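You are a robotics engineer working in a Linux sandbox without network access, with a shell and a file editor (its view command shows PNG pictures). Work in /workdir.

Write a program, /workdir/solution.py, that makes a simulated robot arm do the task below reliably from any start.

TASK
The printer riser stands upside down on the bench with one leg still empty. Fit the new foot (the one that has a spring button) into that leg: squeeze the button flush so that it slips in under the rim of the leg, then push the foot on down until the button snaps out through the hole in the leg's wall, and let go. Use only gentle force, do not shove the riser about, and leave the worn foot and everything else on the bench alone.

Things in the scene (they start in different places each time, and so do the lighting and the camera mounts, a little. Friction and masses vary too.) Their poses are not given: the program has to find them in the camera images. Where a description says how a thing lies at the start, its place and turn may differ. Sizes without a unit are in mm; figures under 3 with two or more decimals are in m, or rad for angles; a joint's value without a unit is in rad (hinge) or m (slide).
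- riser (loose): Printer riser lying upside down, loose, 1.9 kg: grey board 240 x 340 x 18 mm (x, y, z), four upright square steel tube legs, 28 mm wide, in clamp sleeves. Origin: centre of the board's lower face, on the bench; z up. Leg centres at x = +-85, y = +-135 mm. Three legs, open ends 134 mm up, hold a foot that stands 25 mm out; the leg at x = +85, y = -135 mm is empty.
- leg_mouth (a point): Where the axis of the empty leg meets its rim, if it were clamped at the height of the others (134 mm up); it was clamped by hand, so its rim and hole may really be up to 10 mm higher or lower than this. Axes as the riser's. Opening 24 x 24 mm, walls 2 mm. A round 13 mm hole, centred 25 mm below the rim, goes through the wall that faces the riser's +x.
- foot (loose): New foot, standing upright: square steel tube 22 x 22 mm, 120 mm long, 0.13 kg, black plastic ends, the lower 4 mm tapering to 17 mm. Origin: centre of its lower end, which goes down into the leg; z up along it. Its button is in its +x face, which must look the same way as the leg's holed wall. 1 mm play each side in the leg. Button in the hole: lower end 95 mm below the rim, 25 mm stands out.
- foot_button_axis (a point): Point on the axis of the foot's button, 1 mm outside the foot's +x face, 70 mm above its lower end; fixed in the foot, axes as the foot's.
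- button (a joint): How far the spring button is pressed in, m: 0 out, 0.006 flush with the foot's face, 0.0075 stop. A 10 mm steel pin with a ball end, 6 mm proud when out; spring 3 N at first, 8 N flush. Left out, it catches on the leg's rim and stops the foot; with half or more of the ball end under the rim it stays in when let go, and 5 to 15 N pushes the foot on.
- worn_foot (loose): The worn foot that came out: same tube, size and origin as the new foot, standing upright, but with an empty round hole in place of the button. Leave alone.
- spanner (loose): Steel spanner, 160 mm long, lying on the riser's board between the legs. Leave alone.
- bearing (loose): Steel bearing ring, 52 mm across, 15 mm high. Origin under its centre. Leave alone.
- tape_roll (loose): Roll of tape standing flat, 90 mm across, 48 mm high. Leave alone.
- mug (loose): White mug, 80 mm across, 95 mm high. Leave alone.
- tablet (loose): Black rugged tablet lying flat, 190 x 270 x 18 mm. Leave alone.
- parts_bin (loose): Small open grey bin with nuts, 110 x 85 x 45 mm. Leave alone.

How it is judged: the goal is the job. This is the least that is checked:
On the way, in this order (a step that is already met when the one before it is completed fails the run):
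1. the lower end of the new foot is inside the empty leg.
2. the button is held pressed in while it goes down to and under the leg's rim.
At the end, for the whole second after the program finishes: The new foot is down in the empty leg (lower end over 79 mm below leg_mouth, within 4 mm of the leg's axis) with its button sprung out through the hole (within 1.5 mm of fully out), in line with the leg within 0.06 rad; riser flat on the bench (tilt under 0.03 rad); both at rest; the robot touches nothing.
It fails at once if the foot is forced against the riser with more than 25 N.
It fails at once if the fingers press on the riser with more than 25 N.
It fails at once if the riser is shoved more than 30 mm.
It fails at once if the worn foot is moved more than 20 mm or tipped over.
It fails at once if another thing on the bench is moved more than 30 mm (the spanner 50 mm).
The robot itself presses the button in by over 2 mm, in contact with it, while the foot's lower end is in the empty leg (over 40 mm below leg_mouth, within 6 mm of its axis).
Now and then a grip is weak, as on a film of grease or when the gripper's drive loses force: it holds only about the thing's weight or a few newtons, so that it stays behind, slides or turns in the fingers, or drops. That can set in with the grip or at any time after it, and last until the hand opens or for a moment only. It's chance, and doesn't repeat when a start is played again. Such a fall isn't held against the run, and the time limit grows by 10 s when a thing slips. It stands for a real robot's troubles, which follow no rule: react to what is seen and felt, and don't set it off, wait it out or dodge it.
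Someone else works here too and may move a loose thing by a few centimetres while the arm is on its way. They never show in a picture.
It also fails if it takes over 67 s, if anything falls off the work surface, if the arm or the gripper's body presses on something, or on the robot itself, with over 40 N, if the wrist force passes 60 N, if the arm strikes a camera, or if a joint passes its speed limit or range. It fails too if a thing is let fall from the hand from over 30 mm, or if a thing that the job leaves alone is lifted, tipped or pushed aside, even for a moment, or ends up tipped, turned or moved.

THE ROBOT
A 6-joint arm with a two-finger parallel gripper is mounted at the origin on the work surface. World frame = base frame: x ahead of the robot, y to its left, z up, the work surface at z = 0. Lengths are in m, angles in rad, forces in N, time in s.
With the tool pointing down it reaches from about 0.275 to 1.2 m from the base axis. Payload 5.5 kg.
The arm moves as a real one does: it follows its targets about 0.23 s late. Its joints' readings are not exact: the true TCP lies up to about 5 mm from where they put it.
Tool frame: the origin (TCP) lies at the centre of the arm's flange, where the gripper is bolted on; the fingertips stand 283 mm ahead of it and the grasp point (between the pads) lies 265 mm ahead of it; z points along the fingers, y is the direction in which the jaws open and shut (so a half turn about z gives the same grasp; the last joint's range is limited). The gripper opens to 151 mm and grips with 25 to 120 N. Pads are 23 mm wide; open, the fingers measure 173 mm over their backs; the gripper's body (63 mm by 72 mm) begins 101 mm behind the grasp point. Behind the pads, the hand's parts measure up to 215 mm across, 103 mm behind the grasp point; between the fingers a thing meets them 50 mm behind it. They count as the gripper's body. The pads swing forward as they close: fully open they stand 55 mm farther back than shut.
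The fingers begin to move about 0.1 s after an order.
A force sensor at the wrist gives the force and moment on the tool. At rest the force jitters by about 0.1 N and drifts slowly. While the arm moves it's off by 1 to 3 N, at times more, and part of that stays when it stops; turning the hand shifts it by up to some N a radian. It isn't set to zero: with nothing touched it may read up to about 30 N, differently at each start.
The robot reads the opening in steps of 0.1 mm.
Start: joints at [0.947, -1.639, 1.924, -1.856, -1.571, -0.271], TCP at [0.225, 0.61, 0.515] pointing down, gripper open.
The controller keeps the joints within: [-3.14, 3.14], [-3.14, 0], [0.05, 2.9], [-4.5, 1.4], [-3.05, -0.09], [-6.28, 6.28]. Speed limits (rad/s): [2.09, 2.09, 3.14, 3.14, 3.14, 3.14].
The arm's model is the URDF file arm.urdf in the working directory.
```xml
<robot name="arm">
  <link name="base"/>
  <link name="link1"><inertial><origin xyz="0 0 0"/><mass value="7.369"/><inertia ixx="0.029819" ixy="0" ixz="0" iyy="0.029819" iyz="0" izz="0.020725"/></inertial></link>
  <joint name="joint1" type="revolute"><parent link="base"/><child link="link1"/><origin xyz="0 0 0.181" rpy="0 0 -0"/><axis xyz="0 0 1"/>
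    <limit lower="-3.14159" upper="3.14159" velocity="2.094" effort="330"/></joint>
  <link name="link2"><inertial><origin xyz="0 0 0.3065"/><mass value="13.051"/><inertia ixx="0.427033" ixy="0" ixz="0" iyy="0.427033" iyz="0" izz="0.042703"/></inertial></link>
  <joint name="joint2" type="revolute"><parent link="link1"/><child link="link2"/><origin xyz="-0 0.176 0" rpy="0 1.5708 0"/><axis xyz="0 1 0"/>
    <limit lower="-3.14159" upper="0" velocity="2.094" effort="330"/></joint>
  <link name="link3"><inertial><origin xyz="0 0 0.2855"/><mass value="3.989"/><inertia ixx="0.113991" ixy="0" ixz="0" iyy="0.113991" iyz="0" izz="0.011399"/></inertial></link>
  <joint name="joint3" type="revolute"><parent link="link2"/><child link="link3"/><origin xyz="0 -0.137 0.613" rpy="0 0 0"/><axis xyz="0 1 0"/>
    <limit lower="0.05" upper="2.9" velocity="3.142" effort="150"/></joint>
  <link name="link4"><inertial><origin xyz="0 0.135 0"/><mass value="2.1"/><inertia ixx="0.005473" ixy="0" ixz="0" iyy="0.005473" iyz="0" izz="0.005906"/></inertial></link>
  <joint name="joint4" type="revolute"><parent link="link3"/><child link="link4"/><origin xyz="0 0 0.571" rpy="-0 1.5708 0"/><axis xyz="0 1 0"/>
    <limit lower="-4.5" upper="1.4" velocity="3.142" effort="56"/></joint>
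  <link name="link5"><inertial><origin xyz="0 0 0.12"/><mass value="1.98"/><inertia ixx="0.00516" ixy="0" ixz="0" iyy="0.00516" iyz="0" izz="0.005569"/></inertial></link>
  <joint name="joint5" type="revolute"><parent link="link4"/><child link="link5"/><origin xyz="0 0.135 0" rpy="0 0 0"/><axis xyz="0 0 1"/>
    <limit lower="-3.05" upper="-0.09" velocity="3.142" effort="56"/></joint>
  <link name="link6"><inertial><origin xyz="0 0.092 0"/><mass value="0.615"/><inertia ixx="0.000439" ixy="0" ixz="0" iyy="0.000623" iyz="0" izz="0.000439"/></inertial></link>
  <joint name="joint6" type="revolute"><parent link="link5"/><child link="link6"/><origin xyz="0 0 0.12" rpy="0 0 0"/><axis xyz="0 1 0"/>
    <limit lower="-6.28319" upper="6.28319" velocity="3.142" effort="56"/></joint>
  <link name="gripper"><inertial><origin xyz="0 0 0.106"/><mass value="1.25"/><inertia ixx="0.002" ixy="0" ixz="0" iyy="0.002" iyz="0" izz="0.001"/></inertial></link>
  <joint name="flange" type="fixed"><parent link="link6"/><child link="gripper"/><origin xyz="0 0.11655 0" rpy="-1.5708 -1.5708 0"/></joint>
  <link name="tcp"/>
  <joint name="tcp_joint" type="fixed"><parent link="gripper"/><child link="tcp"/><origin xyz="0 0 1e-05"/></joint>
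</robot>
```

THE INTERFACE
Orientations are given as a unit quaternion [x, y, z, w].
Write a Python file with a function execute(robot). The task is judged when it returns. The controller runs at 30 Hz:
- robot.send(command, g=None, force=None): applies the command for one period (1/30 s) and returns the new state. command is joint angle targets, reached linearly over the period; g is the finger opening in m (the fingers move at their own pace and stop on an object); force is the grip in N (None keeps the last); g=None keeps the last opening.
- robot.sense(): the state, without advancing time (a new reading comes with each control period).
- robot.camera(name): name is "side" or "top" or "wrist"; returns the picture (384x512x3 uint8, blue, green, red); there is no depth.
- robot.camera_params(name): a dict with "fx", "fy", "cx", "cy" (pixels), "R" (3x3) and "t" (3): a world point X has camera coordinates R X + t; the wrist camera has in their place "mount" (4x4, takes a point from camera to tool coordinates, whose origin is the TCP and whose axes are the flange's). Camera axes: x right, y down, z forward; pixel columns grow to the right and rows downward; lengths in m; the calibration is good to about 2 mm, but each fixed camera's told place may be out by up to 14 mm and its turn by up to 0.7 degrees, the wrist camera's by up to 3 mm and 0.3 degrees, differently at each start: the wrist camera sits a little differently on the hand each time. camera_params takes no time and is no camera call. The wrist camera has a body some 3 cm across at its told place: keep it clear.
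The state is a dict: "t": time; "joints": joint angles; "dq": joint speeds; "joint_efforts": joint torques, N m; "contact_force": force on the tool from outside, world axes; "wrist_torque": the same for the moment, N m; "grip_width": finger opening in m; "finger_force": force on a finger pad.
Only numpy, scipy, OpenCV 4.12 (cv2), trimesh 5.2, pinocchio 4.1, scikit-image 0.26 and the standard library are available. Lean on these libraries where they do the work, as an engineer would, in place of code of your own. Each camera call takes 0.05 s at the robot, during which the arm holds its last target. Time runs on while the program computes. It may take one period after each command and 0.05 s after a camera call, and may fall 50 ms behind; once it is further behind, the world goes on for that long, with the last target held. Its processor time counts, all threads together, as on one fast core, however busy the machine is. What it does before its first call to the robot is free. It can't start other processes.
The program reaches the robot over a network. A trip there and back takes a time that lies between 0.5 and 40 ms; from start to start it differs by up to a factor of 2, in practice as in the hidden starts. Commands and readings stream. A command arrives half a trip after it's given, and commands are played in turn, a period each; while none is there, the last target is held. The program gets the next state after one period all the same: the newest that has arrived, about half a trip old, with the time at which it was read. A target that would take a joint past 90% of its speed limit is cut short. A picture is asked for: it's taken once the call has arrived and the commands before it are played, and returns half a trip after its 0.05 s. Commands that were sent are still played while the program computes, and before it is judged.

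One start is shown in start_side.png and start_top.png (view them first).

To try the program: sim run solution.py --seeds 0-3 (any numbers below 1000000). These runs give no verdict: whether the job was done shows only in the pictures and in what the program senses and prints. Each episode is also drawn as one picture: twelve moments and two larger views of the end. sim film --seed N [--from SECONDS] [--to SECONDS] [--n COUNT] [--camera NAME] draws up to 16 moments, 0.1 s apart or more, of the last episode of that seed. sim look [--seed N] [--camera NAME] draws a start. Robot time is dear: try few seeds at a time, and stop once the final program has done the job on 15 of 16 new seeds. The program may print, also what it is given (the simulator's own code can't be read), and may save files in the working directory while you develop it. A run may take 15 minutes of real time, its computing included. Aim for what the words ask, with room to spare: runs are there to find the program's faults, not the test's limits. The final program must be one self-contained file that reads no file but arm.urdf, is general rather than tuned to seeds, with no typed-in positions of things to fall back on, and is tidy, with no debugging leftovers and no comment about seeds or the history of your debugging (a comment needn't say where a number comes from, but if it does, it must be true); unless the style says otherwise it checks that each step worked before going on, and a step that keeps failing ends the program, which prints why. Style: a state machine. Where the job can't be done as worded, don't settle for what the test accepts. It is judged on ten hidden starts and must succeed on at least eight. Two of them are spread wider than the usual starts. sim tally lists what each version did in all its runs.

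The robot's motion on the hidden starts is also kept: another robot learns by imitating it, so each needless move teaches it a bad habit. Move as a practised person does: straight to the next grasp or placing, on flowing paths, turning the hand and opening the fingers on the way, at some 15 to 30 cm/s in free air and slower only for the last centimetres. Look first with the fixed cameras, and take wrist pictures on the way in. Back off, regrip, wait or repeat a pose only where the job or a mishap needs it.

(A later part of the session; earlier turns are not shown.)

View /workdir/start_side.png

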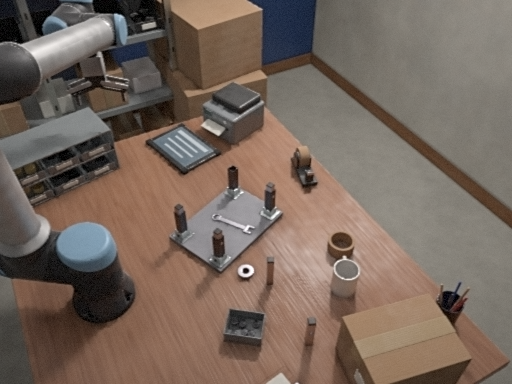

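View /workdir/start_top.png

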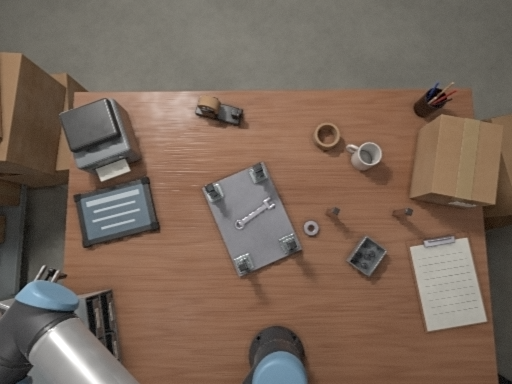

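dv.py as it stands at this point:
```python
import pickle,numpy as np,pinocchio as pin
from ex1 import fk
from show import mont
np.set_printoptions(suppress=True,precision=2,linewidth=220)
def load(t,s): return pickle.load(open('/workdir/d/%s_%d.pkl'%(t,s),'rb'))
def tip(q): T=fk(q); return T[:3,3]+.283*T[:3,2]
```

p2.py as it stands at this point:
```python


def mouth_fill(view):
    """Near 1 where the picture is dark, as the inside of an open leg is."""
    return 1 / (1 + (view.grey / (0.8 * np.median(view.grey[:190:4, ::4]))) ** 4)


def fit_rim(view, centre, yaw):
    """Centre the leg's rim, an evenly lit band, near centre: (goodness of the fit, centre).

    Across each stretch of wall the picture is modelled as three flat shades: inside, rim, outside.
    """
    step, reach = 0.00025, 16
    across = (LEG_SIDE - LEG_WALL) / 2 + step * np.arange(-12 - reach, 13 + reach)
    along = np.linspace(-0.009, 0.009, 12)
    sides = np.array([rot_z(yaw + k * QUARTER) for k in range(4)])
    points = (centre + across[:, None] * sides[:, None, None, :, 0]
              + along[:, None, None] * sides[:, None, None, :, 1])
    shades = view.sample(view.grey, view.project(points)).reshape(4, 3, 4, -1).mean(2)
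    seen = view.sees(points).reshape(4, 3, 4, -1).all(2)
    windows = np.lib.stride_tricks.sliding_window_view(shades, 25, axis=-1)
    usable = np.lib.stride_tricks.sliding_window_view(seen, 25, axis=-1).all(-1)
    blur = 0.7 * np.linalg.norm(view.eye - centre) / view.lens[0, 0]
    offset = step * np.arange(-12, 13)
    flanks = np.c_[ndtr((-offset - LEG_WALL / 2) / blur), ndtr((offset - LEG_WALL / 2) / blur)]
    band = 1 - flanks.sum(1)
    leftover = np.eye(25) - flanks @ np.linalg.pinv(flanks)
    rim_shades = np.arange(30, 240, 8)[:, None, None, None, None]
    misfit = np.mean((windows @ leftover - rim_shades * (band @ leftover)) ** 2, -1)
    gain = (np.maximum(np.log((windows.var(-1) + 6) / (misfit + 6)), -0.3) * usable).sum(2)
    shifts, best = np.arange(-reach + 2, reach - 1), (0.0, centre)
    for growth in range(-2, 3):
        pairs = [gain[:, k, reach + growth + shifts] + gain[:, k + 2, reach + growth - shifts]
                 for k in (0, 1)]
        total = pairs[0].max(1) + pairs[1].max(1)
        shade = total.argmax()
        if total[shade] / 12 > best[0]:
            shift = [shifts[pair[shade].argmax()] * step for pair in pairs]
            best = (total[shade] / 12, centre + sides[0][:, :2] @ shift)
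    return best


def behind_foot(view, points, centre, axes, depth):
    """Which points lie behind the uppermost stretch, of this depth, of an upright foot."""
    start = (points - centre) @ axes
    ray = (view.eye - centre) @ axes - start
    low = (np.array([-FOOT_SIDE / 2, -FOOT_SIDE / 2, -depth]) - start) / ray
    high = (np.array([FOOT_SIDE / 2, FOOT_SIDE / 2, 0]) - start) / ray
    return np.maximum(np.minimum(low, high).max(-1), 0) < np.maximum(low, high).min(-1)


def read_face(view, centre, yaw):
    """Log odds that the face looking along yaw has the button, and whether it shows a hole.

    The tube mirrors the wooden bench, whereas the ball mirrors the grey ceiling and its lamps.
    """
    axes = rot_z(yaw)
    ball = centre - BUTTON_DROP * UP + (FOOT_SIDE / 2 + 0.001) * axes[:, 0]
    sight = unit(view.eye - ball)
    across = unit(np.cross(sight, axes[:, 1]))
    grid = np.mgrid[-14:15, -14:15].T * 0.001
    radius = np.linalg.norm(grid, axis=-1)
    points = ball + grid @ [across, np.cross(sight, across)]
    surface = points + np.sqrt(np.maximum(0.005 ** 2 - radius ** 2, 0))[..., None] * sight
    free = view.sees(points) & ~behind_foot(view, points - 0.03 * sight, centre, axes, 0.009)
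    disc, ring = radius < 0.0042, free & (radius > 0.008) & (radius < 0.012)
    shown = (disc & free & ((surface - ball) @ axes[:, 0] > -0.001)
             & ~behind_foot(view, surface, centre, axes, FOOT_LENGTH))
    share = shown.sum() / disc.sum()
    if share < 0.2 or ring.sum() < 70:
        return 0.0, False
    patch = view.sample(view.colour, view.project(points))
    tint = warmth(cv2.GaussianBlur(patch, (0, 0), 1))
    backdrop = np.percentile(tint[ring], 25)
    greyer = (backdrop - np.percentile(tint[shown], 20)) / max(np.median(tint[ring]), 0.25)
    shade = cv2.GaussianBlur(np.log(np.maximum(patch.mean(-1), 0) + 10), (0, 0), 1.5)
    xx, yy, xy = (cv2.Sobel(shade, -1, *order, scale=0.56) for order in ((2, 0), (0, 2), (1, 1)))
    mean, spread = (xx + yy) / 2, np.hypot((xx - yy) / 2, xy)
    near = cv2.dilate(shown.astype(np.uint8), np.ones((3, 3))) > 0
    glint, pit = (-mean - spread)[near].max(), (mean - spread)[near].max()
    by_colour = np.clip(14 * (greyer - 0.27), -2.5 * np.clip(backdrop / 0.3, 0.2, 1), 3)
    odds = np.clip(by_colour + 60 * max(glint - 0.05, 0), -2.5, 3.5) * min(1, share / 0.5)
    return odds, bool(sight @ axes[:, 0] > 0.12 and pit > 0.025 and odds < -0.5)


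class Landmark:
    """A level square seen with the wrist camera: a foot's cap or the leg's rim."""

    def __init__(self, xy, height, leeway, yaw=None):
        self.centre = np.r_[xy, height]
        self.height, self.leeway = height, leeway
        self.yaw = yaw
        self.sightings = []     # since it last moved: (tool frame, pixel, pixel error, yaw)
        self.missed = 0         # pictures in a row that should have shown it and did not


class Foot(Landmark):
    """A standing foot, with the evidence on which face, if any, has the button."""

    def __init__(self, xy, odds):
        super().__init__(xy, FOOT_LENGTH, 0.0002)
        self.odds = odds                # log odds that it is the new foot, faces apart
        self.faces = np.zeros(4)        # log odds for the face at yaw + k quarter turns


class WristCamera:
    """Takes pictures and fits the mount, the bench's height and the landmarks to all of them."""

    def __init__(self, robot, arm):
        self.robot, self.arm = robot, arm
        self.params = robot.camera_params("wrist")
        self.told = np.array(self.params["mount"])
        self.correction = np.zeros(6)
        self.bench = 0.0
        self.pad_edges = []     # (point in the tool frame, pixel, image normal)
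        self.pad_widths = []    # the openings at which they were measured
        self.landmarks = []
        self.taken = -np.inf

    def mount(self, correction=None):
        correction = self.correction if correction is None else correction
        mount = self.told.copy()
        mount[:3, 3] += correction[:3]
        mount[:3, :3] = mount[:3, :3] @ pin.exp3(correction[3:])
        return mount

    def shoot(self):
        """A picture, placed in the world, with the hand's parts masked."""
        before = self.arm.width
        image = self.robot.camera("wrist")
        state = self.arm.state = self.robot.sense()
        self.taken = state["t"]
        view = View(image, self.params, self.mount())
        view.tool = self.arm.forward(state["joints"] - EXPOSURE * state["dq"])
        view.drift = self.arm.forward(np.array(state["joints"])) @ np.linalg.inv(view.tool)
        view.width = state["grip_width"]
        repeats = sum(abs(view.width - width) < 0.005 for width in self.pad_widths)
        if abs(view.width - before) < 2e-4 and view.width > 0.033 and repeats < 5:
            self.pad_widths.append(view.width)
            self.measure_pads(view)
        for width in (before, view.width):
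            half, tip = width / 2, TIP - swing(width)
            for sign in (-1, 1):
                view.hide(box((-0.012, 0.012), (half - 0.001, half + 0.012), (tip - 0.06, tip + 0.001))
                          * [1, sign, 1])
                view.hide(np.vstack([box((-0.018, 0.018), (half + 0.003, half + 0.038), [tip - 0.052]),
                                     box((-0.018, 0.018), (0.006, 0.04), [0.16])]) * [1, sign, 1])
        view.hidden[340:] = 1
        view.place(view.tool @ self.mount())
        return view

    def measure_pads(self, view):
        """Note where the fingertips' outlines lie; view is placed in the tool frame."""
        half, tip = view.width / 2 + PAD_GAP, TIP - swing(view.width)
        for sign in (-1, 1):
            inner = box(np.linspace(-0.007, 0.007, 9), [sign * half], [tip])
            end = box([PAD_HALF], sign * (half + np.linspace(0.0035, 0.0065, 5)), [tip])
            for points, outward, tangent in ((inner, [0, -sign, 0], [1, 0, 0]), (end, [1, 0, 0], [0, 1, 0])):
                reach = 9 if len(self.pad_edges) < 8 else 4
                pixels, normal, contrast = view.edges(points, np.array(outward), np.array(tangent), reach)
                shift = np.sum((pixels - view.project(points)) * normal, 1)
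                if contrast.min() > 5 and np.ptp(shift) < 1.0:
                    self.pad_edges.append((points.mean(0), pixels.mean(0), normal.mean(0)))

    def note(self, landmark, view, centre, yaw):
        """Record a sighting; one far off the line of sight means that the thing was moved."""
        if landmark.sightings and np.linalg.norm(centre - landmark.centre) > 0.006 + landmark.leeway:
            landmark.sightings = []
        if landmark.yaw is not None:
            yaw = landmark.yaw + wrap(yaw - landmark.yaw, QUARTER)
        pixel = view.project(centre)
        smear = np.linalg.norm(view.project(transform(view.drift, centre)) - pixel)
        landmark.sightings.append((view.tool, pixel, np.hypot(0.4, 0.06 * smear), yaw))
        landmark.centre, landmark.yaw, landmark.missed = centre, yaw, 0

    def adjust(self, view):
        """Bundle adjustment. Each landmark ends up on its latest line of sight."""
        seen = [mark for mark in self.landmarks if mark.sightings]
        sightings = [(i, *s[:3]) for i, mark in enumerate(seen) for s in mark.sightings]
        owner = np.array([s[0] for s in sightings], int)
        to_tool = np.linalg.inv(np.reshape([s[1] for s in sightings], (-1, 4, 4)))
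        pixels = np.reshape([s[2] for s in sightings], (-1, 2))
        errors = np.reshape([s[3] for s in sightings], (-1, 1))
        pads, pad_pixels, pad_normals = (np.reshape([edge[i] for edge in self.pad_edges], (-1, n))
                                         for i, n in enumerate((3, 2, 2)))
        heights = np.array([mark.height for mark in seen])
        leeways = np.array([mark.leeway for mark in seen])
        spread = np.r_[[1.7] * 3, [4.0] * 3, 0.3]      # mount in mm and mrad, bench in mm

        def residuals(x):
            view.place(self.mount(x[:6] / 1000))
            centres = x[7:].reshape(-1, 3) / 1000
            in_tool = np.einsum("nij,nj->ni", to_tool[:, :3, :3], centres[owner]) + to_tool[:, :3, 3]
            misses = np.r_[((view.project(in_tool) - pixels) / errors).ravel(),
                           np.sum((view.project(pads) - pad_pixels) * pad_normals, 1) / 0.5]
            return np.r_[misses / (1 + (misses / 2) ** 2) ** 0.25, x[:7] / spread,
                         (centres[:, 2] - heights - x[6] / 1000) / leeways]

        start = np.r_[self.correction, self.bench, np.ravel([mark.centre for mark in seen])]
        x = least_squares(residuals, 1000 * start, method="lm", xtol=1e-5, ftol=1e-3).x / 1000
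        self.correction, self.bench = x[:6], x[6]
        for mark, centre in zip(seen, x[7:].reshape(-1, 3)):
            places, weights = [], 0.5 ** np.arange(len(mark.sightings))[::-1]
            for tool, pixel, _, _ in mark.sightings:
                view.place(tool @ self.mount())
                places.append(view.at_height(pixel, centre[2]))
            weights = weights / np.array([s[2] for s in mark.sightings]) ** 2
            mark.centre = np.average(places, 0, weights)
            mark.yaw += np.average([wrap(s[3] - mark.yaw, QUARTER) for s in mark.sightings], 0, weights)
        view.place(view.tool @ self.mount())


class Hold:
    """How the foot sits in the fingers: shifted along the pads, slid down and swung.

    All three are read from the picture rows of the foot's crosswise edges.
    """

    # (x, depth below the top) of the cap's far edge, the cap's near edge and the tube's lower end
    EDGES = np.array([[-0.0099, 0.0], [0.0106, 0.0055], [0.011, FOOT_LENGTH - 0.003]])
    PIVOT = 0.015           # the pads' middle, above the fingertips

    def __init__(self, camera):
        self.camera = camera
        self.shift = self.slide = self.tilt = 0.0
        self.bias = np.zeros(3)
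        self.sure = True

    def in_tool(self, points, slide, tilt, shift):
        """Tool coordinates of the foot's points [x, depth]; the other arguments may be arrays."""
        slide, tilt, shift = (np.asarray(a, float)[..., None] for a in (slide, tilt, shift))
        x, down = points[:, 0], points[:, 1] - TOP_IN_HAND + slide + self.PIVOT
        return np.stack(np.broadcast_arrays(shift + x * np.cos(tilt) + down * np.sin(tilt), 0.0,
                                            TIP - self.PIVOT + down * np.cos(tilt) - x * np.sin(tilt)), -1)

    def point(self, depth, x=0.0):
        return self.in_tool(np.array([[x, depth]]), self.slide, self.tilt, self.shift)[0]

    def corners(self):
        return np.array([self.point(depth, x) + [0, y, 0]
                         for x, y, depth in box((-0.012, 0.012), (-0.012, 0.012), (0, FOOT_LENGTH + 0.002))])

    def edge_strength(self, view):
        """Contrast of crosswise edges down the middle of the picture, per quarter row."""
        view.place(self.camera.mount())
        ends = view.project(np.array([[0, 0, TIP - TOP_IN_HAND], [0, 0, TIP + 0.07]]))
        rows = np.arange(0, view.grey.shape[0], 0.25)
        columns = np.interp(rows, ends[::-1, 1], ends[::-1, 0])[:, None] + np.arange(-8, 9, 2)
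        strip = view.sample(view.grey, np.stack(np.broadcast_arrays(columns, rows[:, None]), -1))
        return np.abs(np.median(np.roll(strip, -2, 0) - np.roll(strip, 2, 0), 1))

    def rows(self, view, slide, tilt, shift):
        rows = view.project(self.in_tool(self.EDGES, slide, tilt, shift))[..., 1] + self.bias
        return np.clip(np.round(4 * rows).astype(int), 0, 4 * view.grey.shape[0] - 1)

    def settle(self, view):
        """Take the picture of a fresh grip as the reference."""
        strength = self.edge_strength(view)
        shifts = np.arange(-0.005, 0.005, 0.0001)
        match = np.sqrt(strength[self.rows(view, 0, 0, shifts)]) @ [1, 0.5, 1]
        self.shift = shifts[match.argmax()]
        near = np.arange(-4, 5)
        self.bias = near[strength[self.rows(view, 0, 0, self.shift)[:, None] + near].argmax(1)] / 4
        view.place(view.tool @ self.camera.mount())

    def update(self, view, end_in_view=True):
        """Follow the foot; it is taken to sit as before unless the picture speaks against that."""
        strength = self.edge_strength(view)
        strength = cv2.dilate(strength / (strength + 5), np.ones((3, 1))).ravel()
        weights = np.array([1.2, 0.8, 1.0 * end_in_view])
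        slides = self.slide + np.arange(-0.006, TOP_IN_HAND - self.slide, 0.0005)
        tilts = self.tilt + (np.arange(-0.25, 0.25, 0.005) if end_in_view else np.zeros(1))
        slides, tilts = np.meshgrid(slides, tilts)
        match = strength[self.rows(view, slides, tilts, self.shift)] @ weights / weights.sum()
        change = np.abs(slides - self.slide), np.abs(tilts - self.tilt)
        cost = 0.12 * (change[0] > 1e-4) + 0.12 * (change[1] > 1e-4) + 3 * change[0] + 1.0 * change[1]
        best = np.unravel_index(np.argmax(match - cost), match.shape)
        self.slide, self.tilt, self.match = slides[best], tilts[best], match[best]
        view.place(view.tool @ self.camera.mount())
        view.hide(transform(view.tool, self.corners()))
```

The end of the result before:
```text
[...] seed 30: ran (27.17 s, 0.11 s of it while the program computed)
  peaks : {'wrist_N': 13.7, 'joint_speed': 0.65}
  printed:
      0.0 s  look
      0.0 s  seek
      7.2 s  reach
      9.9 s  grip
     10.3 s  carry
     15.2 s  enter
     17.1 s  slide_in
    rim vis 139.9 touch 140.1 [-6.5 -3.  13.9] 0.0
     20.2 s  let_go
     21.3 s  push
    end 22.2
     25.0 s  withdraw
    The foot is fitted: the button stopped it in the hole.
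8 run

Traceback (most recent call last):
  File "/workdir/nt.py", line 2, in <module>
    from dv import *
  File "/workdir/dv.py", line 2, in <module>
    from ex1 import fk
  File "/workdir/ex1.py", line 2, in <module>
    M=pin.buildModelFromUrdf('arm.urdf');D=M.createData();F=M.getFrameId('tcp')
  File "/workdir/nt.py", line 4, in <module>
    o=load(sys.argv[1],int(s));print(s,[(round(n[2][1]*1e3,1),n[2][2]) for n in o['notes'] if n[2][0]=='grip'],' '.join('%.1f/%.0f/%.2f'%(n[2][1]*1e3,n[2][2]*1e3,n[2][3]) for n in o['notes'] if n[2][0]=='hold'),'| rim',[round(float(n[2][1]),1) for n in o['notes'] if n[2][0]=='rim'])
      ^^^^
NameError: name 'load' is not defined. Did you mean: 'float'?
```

```bash
cd /workdir; mv nt.py notes.py; rm -rf __pycache__; python3 notes.py d 20 24 25 26 27 28 29 30
cat > t16.py <<'E'
from dv import *
import cv2
exec(open('p1.py').read()+open('p2.py').read())
MODEL=pin.buildModelFromUrdf('arm.urdf')
T=[]
for s in (27,29,20):
    o=load('d',s);P=o['params']['wrist']
    for n in o['notes']:
        if n[2][0]=='rim':
            p=o['pics'][n[1]-1];tool=fk(p['b']['joints']-.054*p['b']['dq']+JOINT_ERROR);v=View(p['im'],P,tool@P['mount']);c=n[2][2]
            print(s,n[1]-1,round(n[2][1],2),c*1e3,(mouth_of(n[2][4])-c)*1e3,'eye',(v.eye-c)*1e3,round(np.degrees(np.arctan2(tool[1,0],tool[0,0]))),np.linalg.norm(p['b']['dq']).round(2))
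            u=v.project(c).round();R=35;S=5
            T.append(cv2.resize(cv2.getRectSubPix(p['im'],(2*R+1,2*R+1),tuple(u)),None,fx=S,fy=S,interpolation=cv2.INTER_CUBIC))
mont(T,5,'m.png')
E
python3 t16.py
```

View /workdir/m.png

```text
20 [(np.float64(-0.7), array([ 0.75, -1.  , -0.25]))] 0.0/0/0.83 0.0/0/0.74 0.0/0/0.76 0.0/0/0.85 0.0/0/0.87 0.0/0/0.85 0.0/0/0.88 0.0/0/0.88 0.0/0/0.87 0.0/0/0.82 0.0/0/0.79 0.0/0/0.72 0.0/0/0.68 0.0/0/0.82 0.0/0/0.83 0.0/0/0.84 0.0/0/0.85 0.0/0/0.86 | rim [3.5, 3.3, 3.5]
24 [(np.float64(1.1), array([ 0.  , -0.25,  0.75]))] 0.0/0/0.76 0.0/0/0.68 0.0/0/0.80 0.0/0/0.84 0.0/0/0.83 0.0/0/0.76 0.0/0/0.84 0.0/0/0.82 0.0/0/0.80 0.0/0/0.80 0.0/0/0.82 0.0/0/0.82 0.0/0/0.84 0.0/0/0.83 0.0/0/0.84 | rim [2.7, 3.4, 3.3, 3.2]
25 [(np.float64(-0.5), array([-0.25, -1.  ,  0.  ]))] 0.0/0/0.74 0.0/0/0.77 0.0/0/0.76 0.0/0/0.79 0.0/0/0.80 0.0/0/0.82 0.0/0/0.73 0.0/0/0.80 0.0/0/0.79 0.0/0/0.84 0.0/0/0.81 0.0/0/0.80 0.0/0/0.80 0.0/0/0.78 0.0/0/0.80 | rim [4.1, 3.2, 3.3, 4.2, 3.8]
26 [(np.float64(-0.7), array([-0.25,  0.25,  0.25]))] 0.0/0/0.88 0.0/0/0.91 0.0/0/0.91 0.0/0/0.71 0.0/0/0.85 0.0/0/0.74 0.0/0/0.71 0.0/0/0.58 -1.0/0/0.66 -1.0/0/0.75 -6.5/0/0.91 -6.5/0/0.92 0.0/0/0.81 0.0/0/0.80 0.0/0/0.81 | rim [3.2, 2.8, 3.6, 2.8]
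27 [(np.float64(-0.3), array([-0.25, -0.25, -1.  ]))] 0.0/0/0.63 0.0/0/0.76 0.0/0/0.81 0.0/0/0.77 0.0/0/0.81 0.0/0/0.80 0.0/0/0.75 0.0/0/0.67 0.0/0/0.81 0.0/0/0.81 0.0/0/0.79 0.0/0/0.78 0.0/0/0.78 0.0/0/0.78 0.0/0/0.77 0.0/0/0.77 | rim [3.3, 3.3, 3.0]
28 [(np.float64(0.8), array([ 0.  ,  0.25, -1.  ]))] 0.0/0/0.70 0.0/-25/0.81 0.0/-25/0.84 0.0/-25/0.84 0.0/-25/0.86 0.0/-25/0.78 0.0/-25/0.79 0.0/-25/0.83 0.0/-25/0.86 0.0/-25/0.83 0.0/-25/0.76 0.0/-25/0.85 0.0/-25/0.86 0.0/-25/0.86 0.0/-25/0.86 | rim [3.5, 3.7, 3.4, 3.0]
29 [(np.float64(0.2), array([ 0.  , -0.25,  0.  ]))] 0.0/0/0.87 0.0/0/0.87 0.0/0/0.77 0.0/0/0.72 0.0/0/0.71 0.0/0/0.74 0.0/0/0.81 0.0/0/0.73 0.0/0/0.78 0.0/0/0.77 0.0/0/0.74 0.0/-20/0.85 0.0/-20/0.86 0.0/-20/0.86 0.0/-20/0.83 0.0/-20/0.83 0.0/-20/0.81 0.0/-20/0.82 0.0/-20/0.83 | rim [2.7, 3.6, 3.7]
30 [(np.float64(-0.2), array([-0.5 ,  0.75,  0.  ]))] 0.0/0/0.77 0.0/0/0.82 0.0/0/0.79 0.0/0/0.78 0.0/0/0.81 0.0/0/0.84 0.0/0/0.84 0.0/0/0.87 0.0/0/0.82 0.0/0/0.85 0.0/0/0.85 0.0/0/0.85 0.0/0/0.76 0.0/0/0.83 0.0/0/0.82 0.0/0/0.83 0.0/0/0.82 | rim [2.8, 2.9, 3.7]
27 24 3.28 [491.28 344.26 134.  ] [-1.44  1.6   0.  ] eye [-12.59  32.9  348.76] 96 0.34
27 25 3.25 [491.12 343.49 133.98] [-1.21  2.95  0.02] eye [-19.12  64.46 348.8 ] 96 0.13
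27 26 2.96 [490.49 344.09 137.14] [-0.86  2.34 -3.14] eye [-19.9   74.15 341.3 ] 97 0.16
29 21 2.74 [533.94 393.   134.  ] [ 0.22 -0.28  0.  ] eye [ -6.42  25.88 348.81] 83 0.33
29 22 3.65 [533.5  393.55 133.98] [ 0.46 -0.16  0.02] eye [ -3.92  57.95 348.8 ] 83 0.2
29 23 3.75 [533.53 392.11 131.73] [0.38 0.17 2.27] eye [ -2.97  74.81 347.18] 83 0.15
20 33 3.48 [494.02 259.14 134.  ] [ 0.27 -0.49  0.  ] eye [ 22.04  16.41 348.8 ] 55 0.45
20 34 3.31 [493.97 259.49 134.17] [ 0.13 -0.39 -0.17] eye [ 26.2   53.12 348.6 ] 55 0.24
20 35 3.48 [493.12 258.56 132.79] [1.26 0.97 1.21] eye [ 33.26  68.54 346.  ] 55 0.17
```

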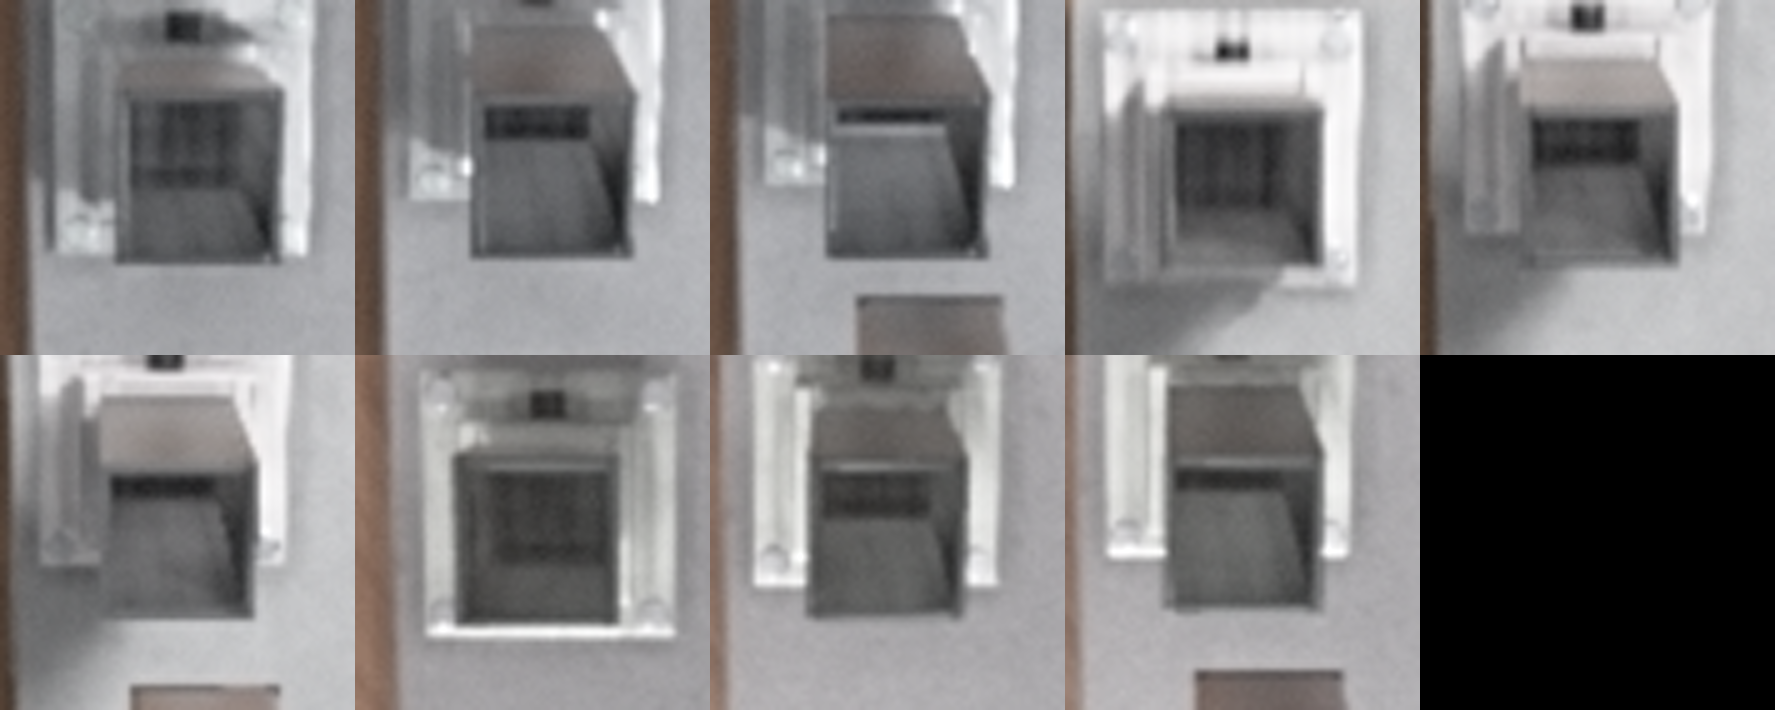

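```bash
cd /workdir; cat > t17.py <<'E'
from dv import *
import cv2
rows=[]
for s in (26,28,29):
    o=load('d',s);k=[n for n in o['notes'] if n[2][0]=='grip'][0][1]-1
    P=o['pics'][k:k+16];P+=[P[-1]]*(16-len(P))
    rows.append(np.hstack([cv2.resize(p['im'][150:290,265:296],None,fx=4,fy=4,interpolation=cv2.INTER_CUBIC) for p in P]))
cv2.imwrite('m.png',np.vstack(rows))
E
python3 t17.py
```

View /workdir/m.png

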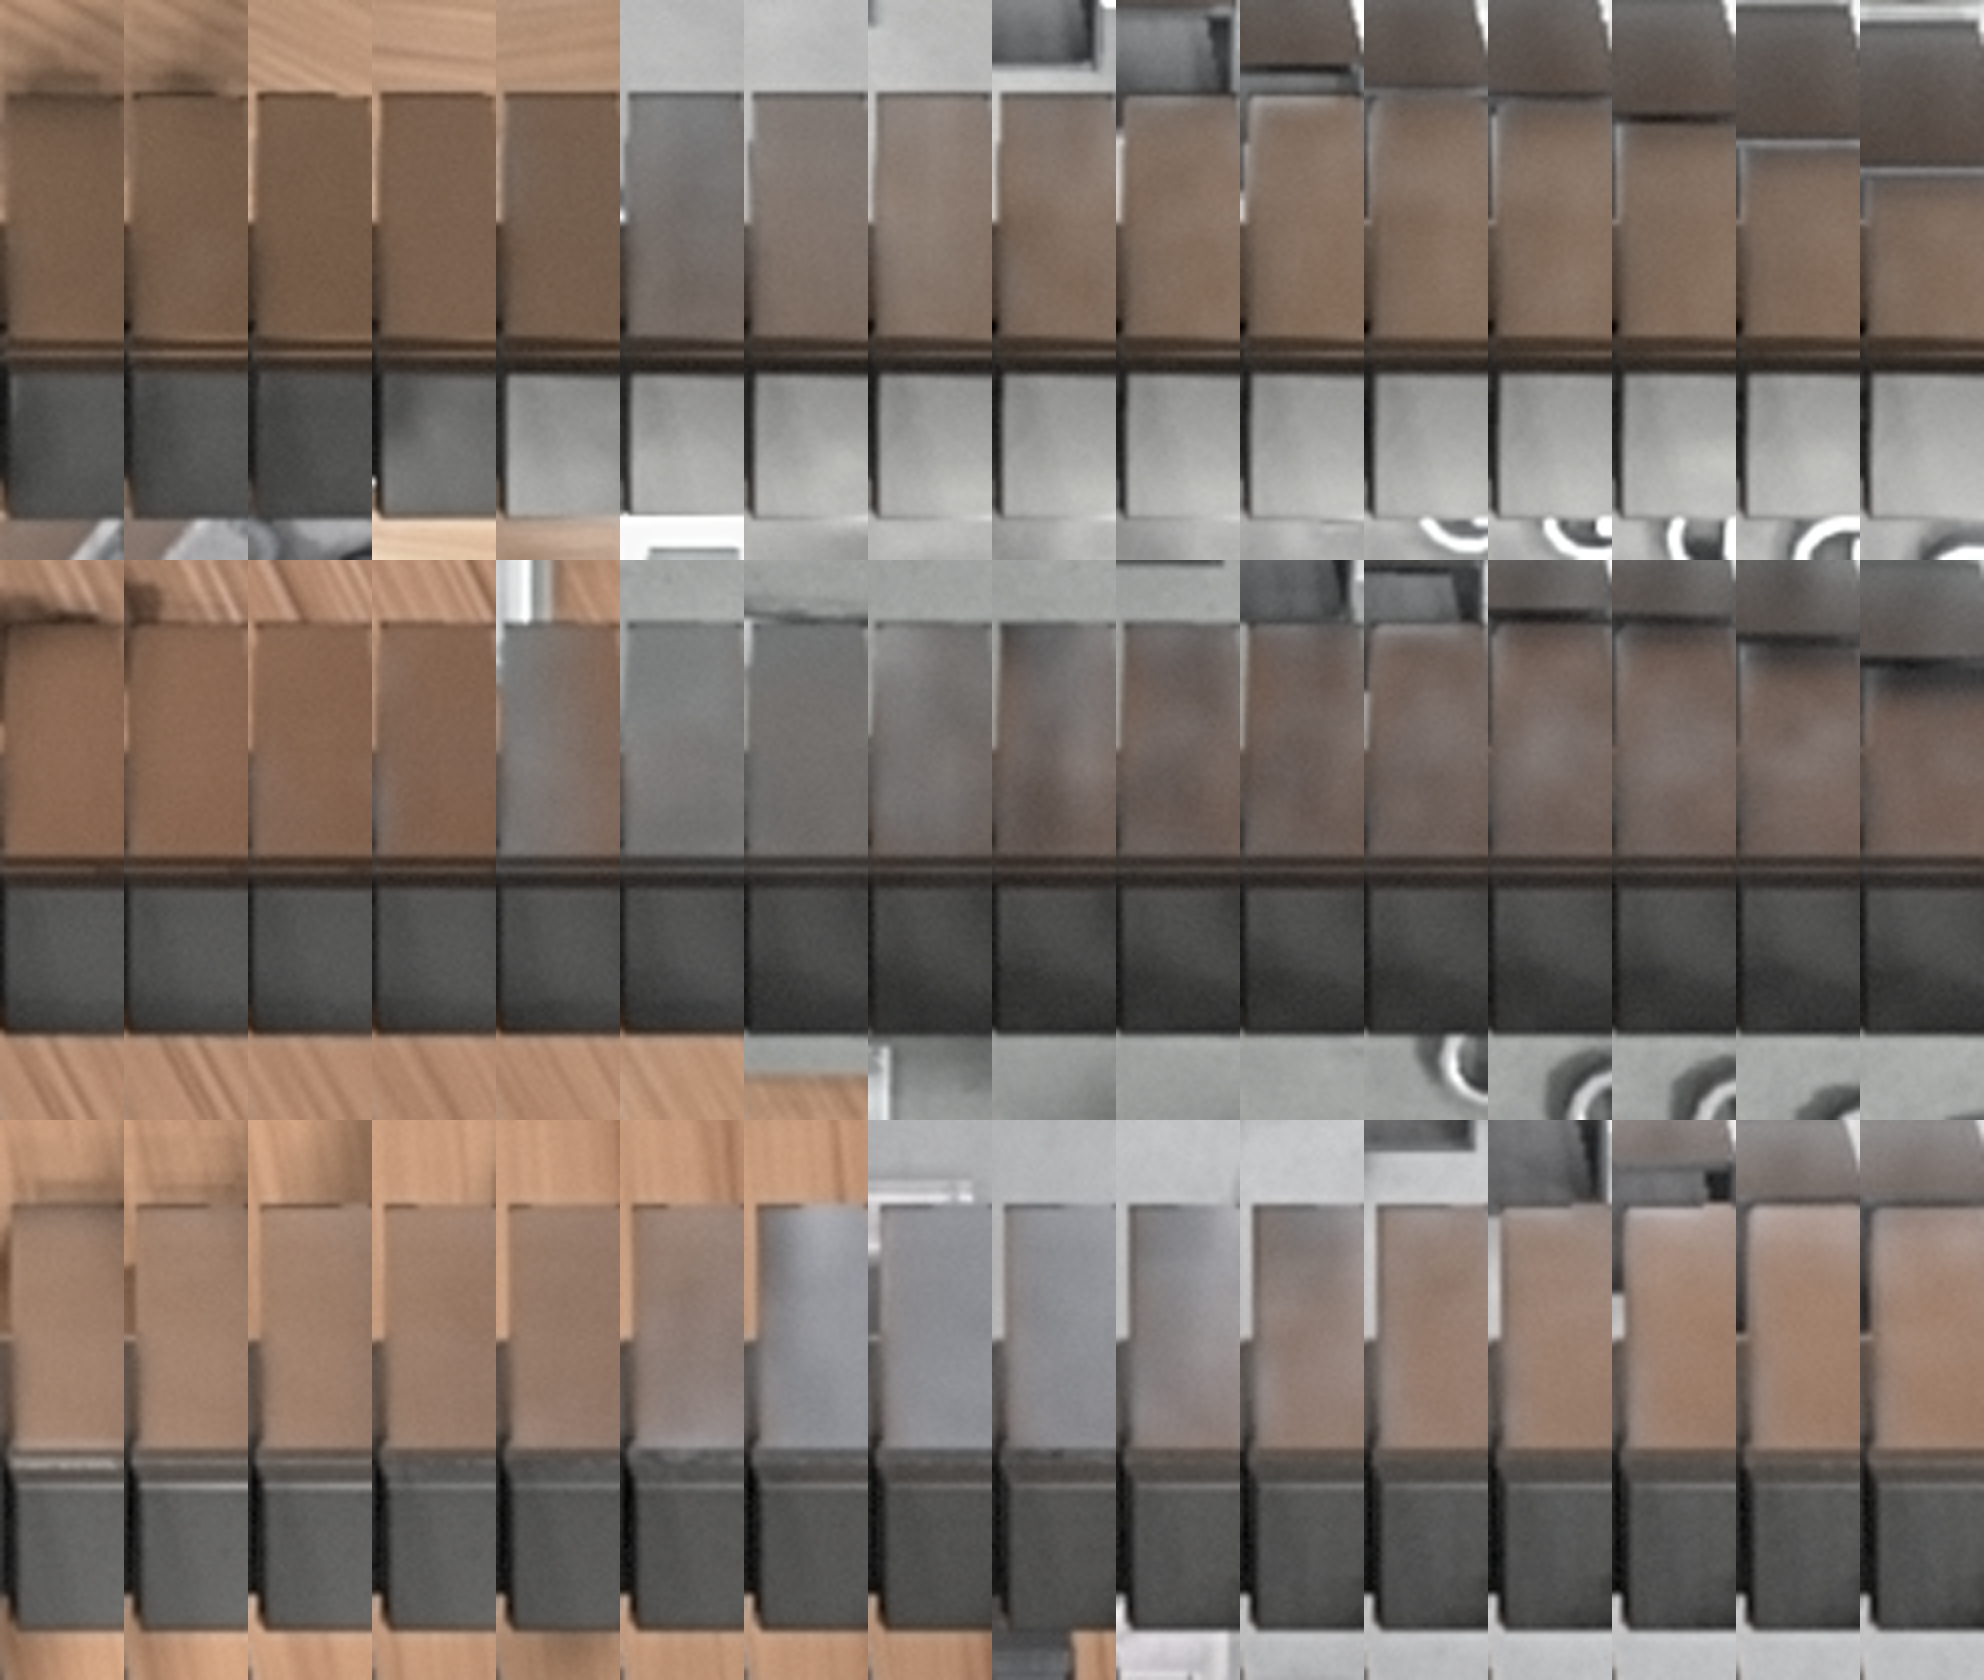

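```bash
cd /workdir; python3 - <<'E'
s=open('p2.py').read()
a=s.index('    shifts, best = np.arange(-reach + 2');b=s.index('def behind_foot')
s=s[:a]+'''    shifts, growths = np.arange(-reach + 4, reach - 3), np.arange(-4, 5)[:, None]
    pairs = np.stack([gain[:, k, reach + growths + shifts] + gain[:, k + 2, reach + growths - shifts]
                      for k in (0, 1)])
    total = pairs.max(-1).sum(0)
    weights = np.exp((total - total.max()) / 0.5)
    weights /= weights.sum()
    shift = np.sum(shifts[pairs.argmax(-1)] * weights, (1, 2)) * step
    scale = 1 + np.sum(weights * growths.T) * step / across.mean()
    return total.max() / 12, centre + sides[0][:, :2] @ shift, scale


'''+s[b:]
s=s.replace("(goodness of the fit, centre).","(goodness, centre, apparent scale).")
open('p2.py','w').write(s)
E
cat > t18.py <<'E'
from dv import *
import cv2
exec(open('p1.py').read()+open('p2.py').read())
TR={('b',21):136.9,('b',22):133.4,('b',23):137.3,('d',20):132.5,('d',24):135.6,('d',25):124.4,('d',26):140.7,('d',27):143,('d',28):125.4,('d',29):127,('d',30):140.1}
A=[]
for (t,s),z in TR.items():
    o=load(t,s);P=o['params']['wrist'];r=[]
    for n in o['notes']:
        if n[2][0]=='rim':
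            p=o['pics'][n[1]-1];tool=fk(p['b']['joints']-.054*p['b']['dq']+JOINT_ERROR);v=View(p['im'],P,tool@P['mount']);c=n[2][2]
            c=v.at_height(v.project(c),z/1e3)
            _,c,y=search_square(v,mouth_fill(v),c,.026,.006,[n[2][4][2]],.5)
            g,c,sc=fit_rim(v,c,y);g,c,sc=fit_rim(v,c,y);r.append((sc-1)*(v.eye[2]-c[2])*1e3)
    print(s,np.array(r),round(np.mean(r),1));A+=r
print(np.mean(A),np.std(A))
E
python3 t18.py
```

```text
21 [-0.   -2.34 -0.11 -0.05] -0.6
22 [-6.72 -6.72 -6.62 -0.  ] -5.0
23 [  0.02   0.02  -3.37 -11.58 -21.62 -18.72] -9.2
20 [-6.98 -6.67 -4.48] -6.0
24 [-5.36 -5.93 -5.72 -6.39] -5.8
25 [-5.04 -6.91  0.01 -6.89 -6.36] -5.0
26 [-13.31  -2.59 -10.25  -0.85] -6.7
27 [ -7.04 -12.85  -3.83] -7.9
28 [-0.   -0.2  -0.85 -9.36] -2.6
29 [-22.89  -0.55  -4.74] -9.4
30 [-19.25  -2.18  -6.6 ] -9.3
-6.089683827162367 5.891805770331169
```

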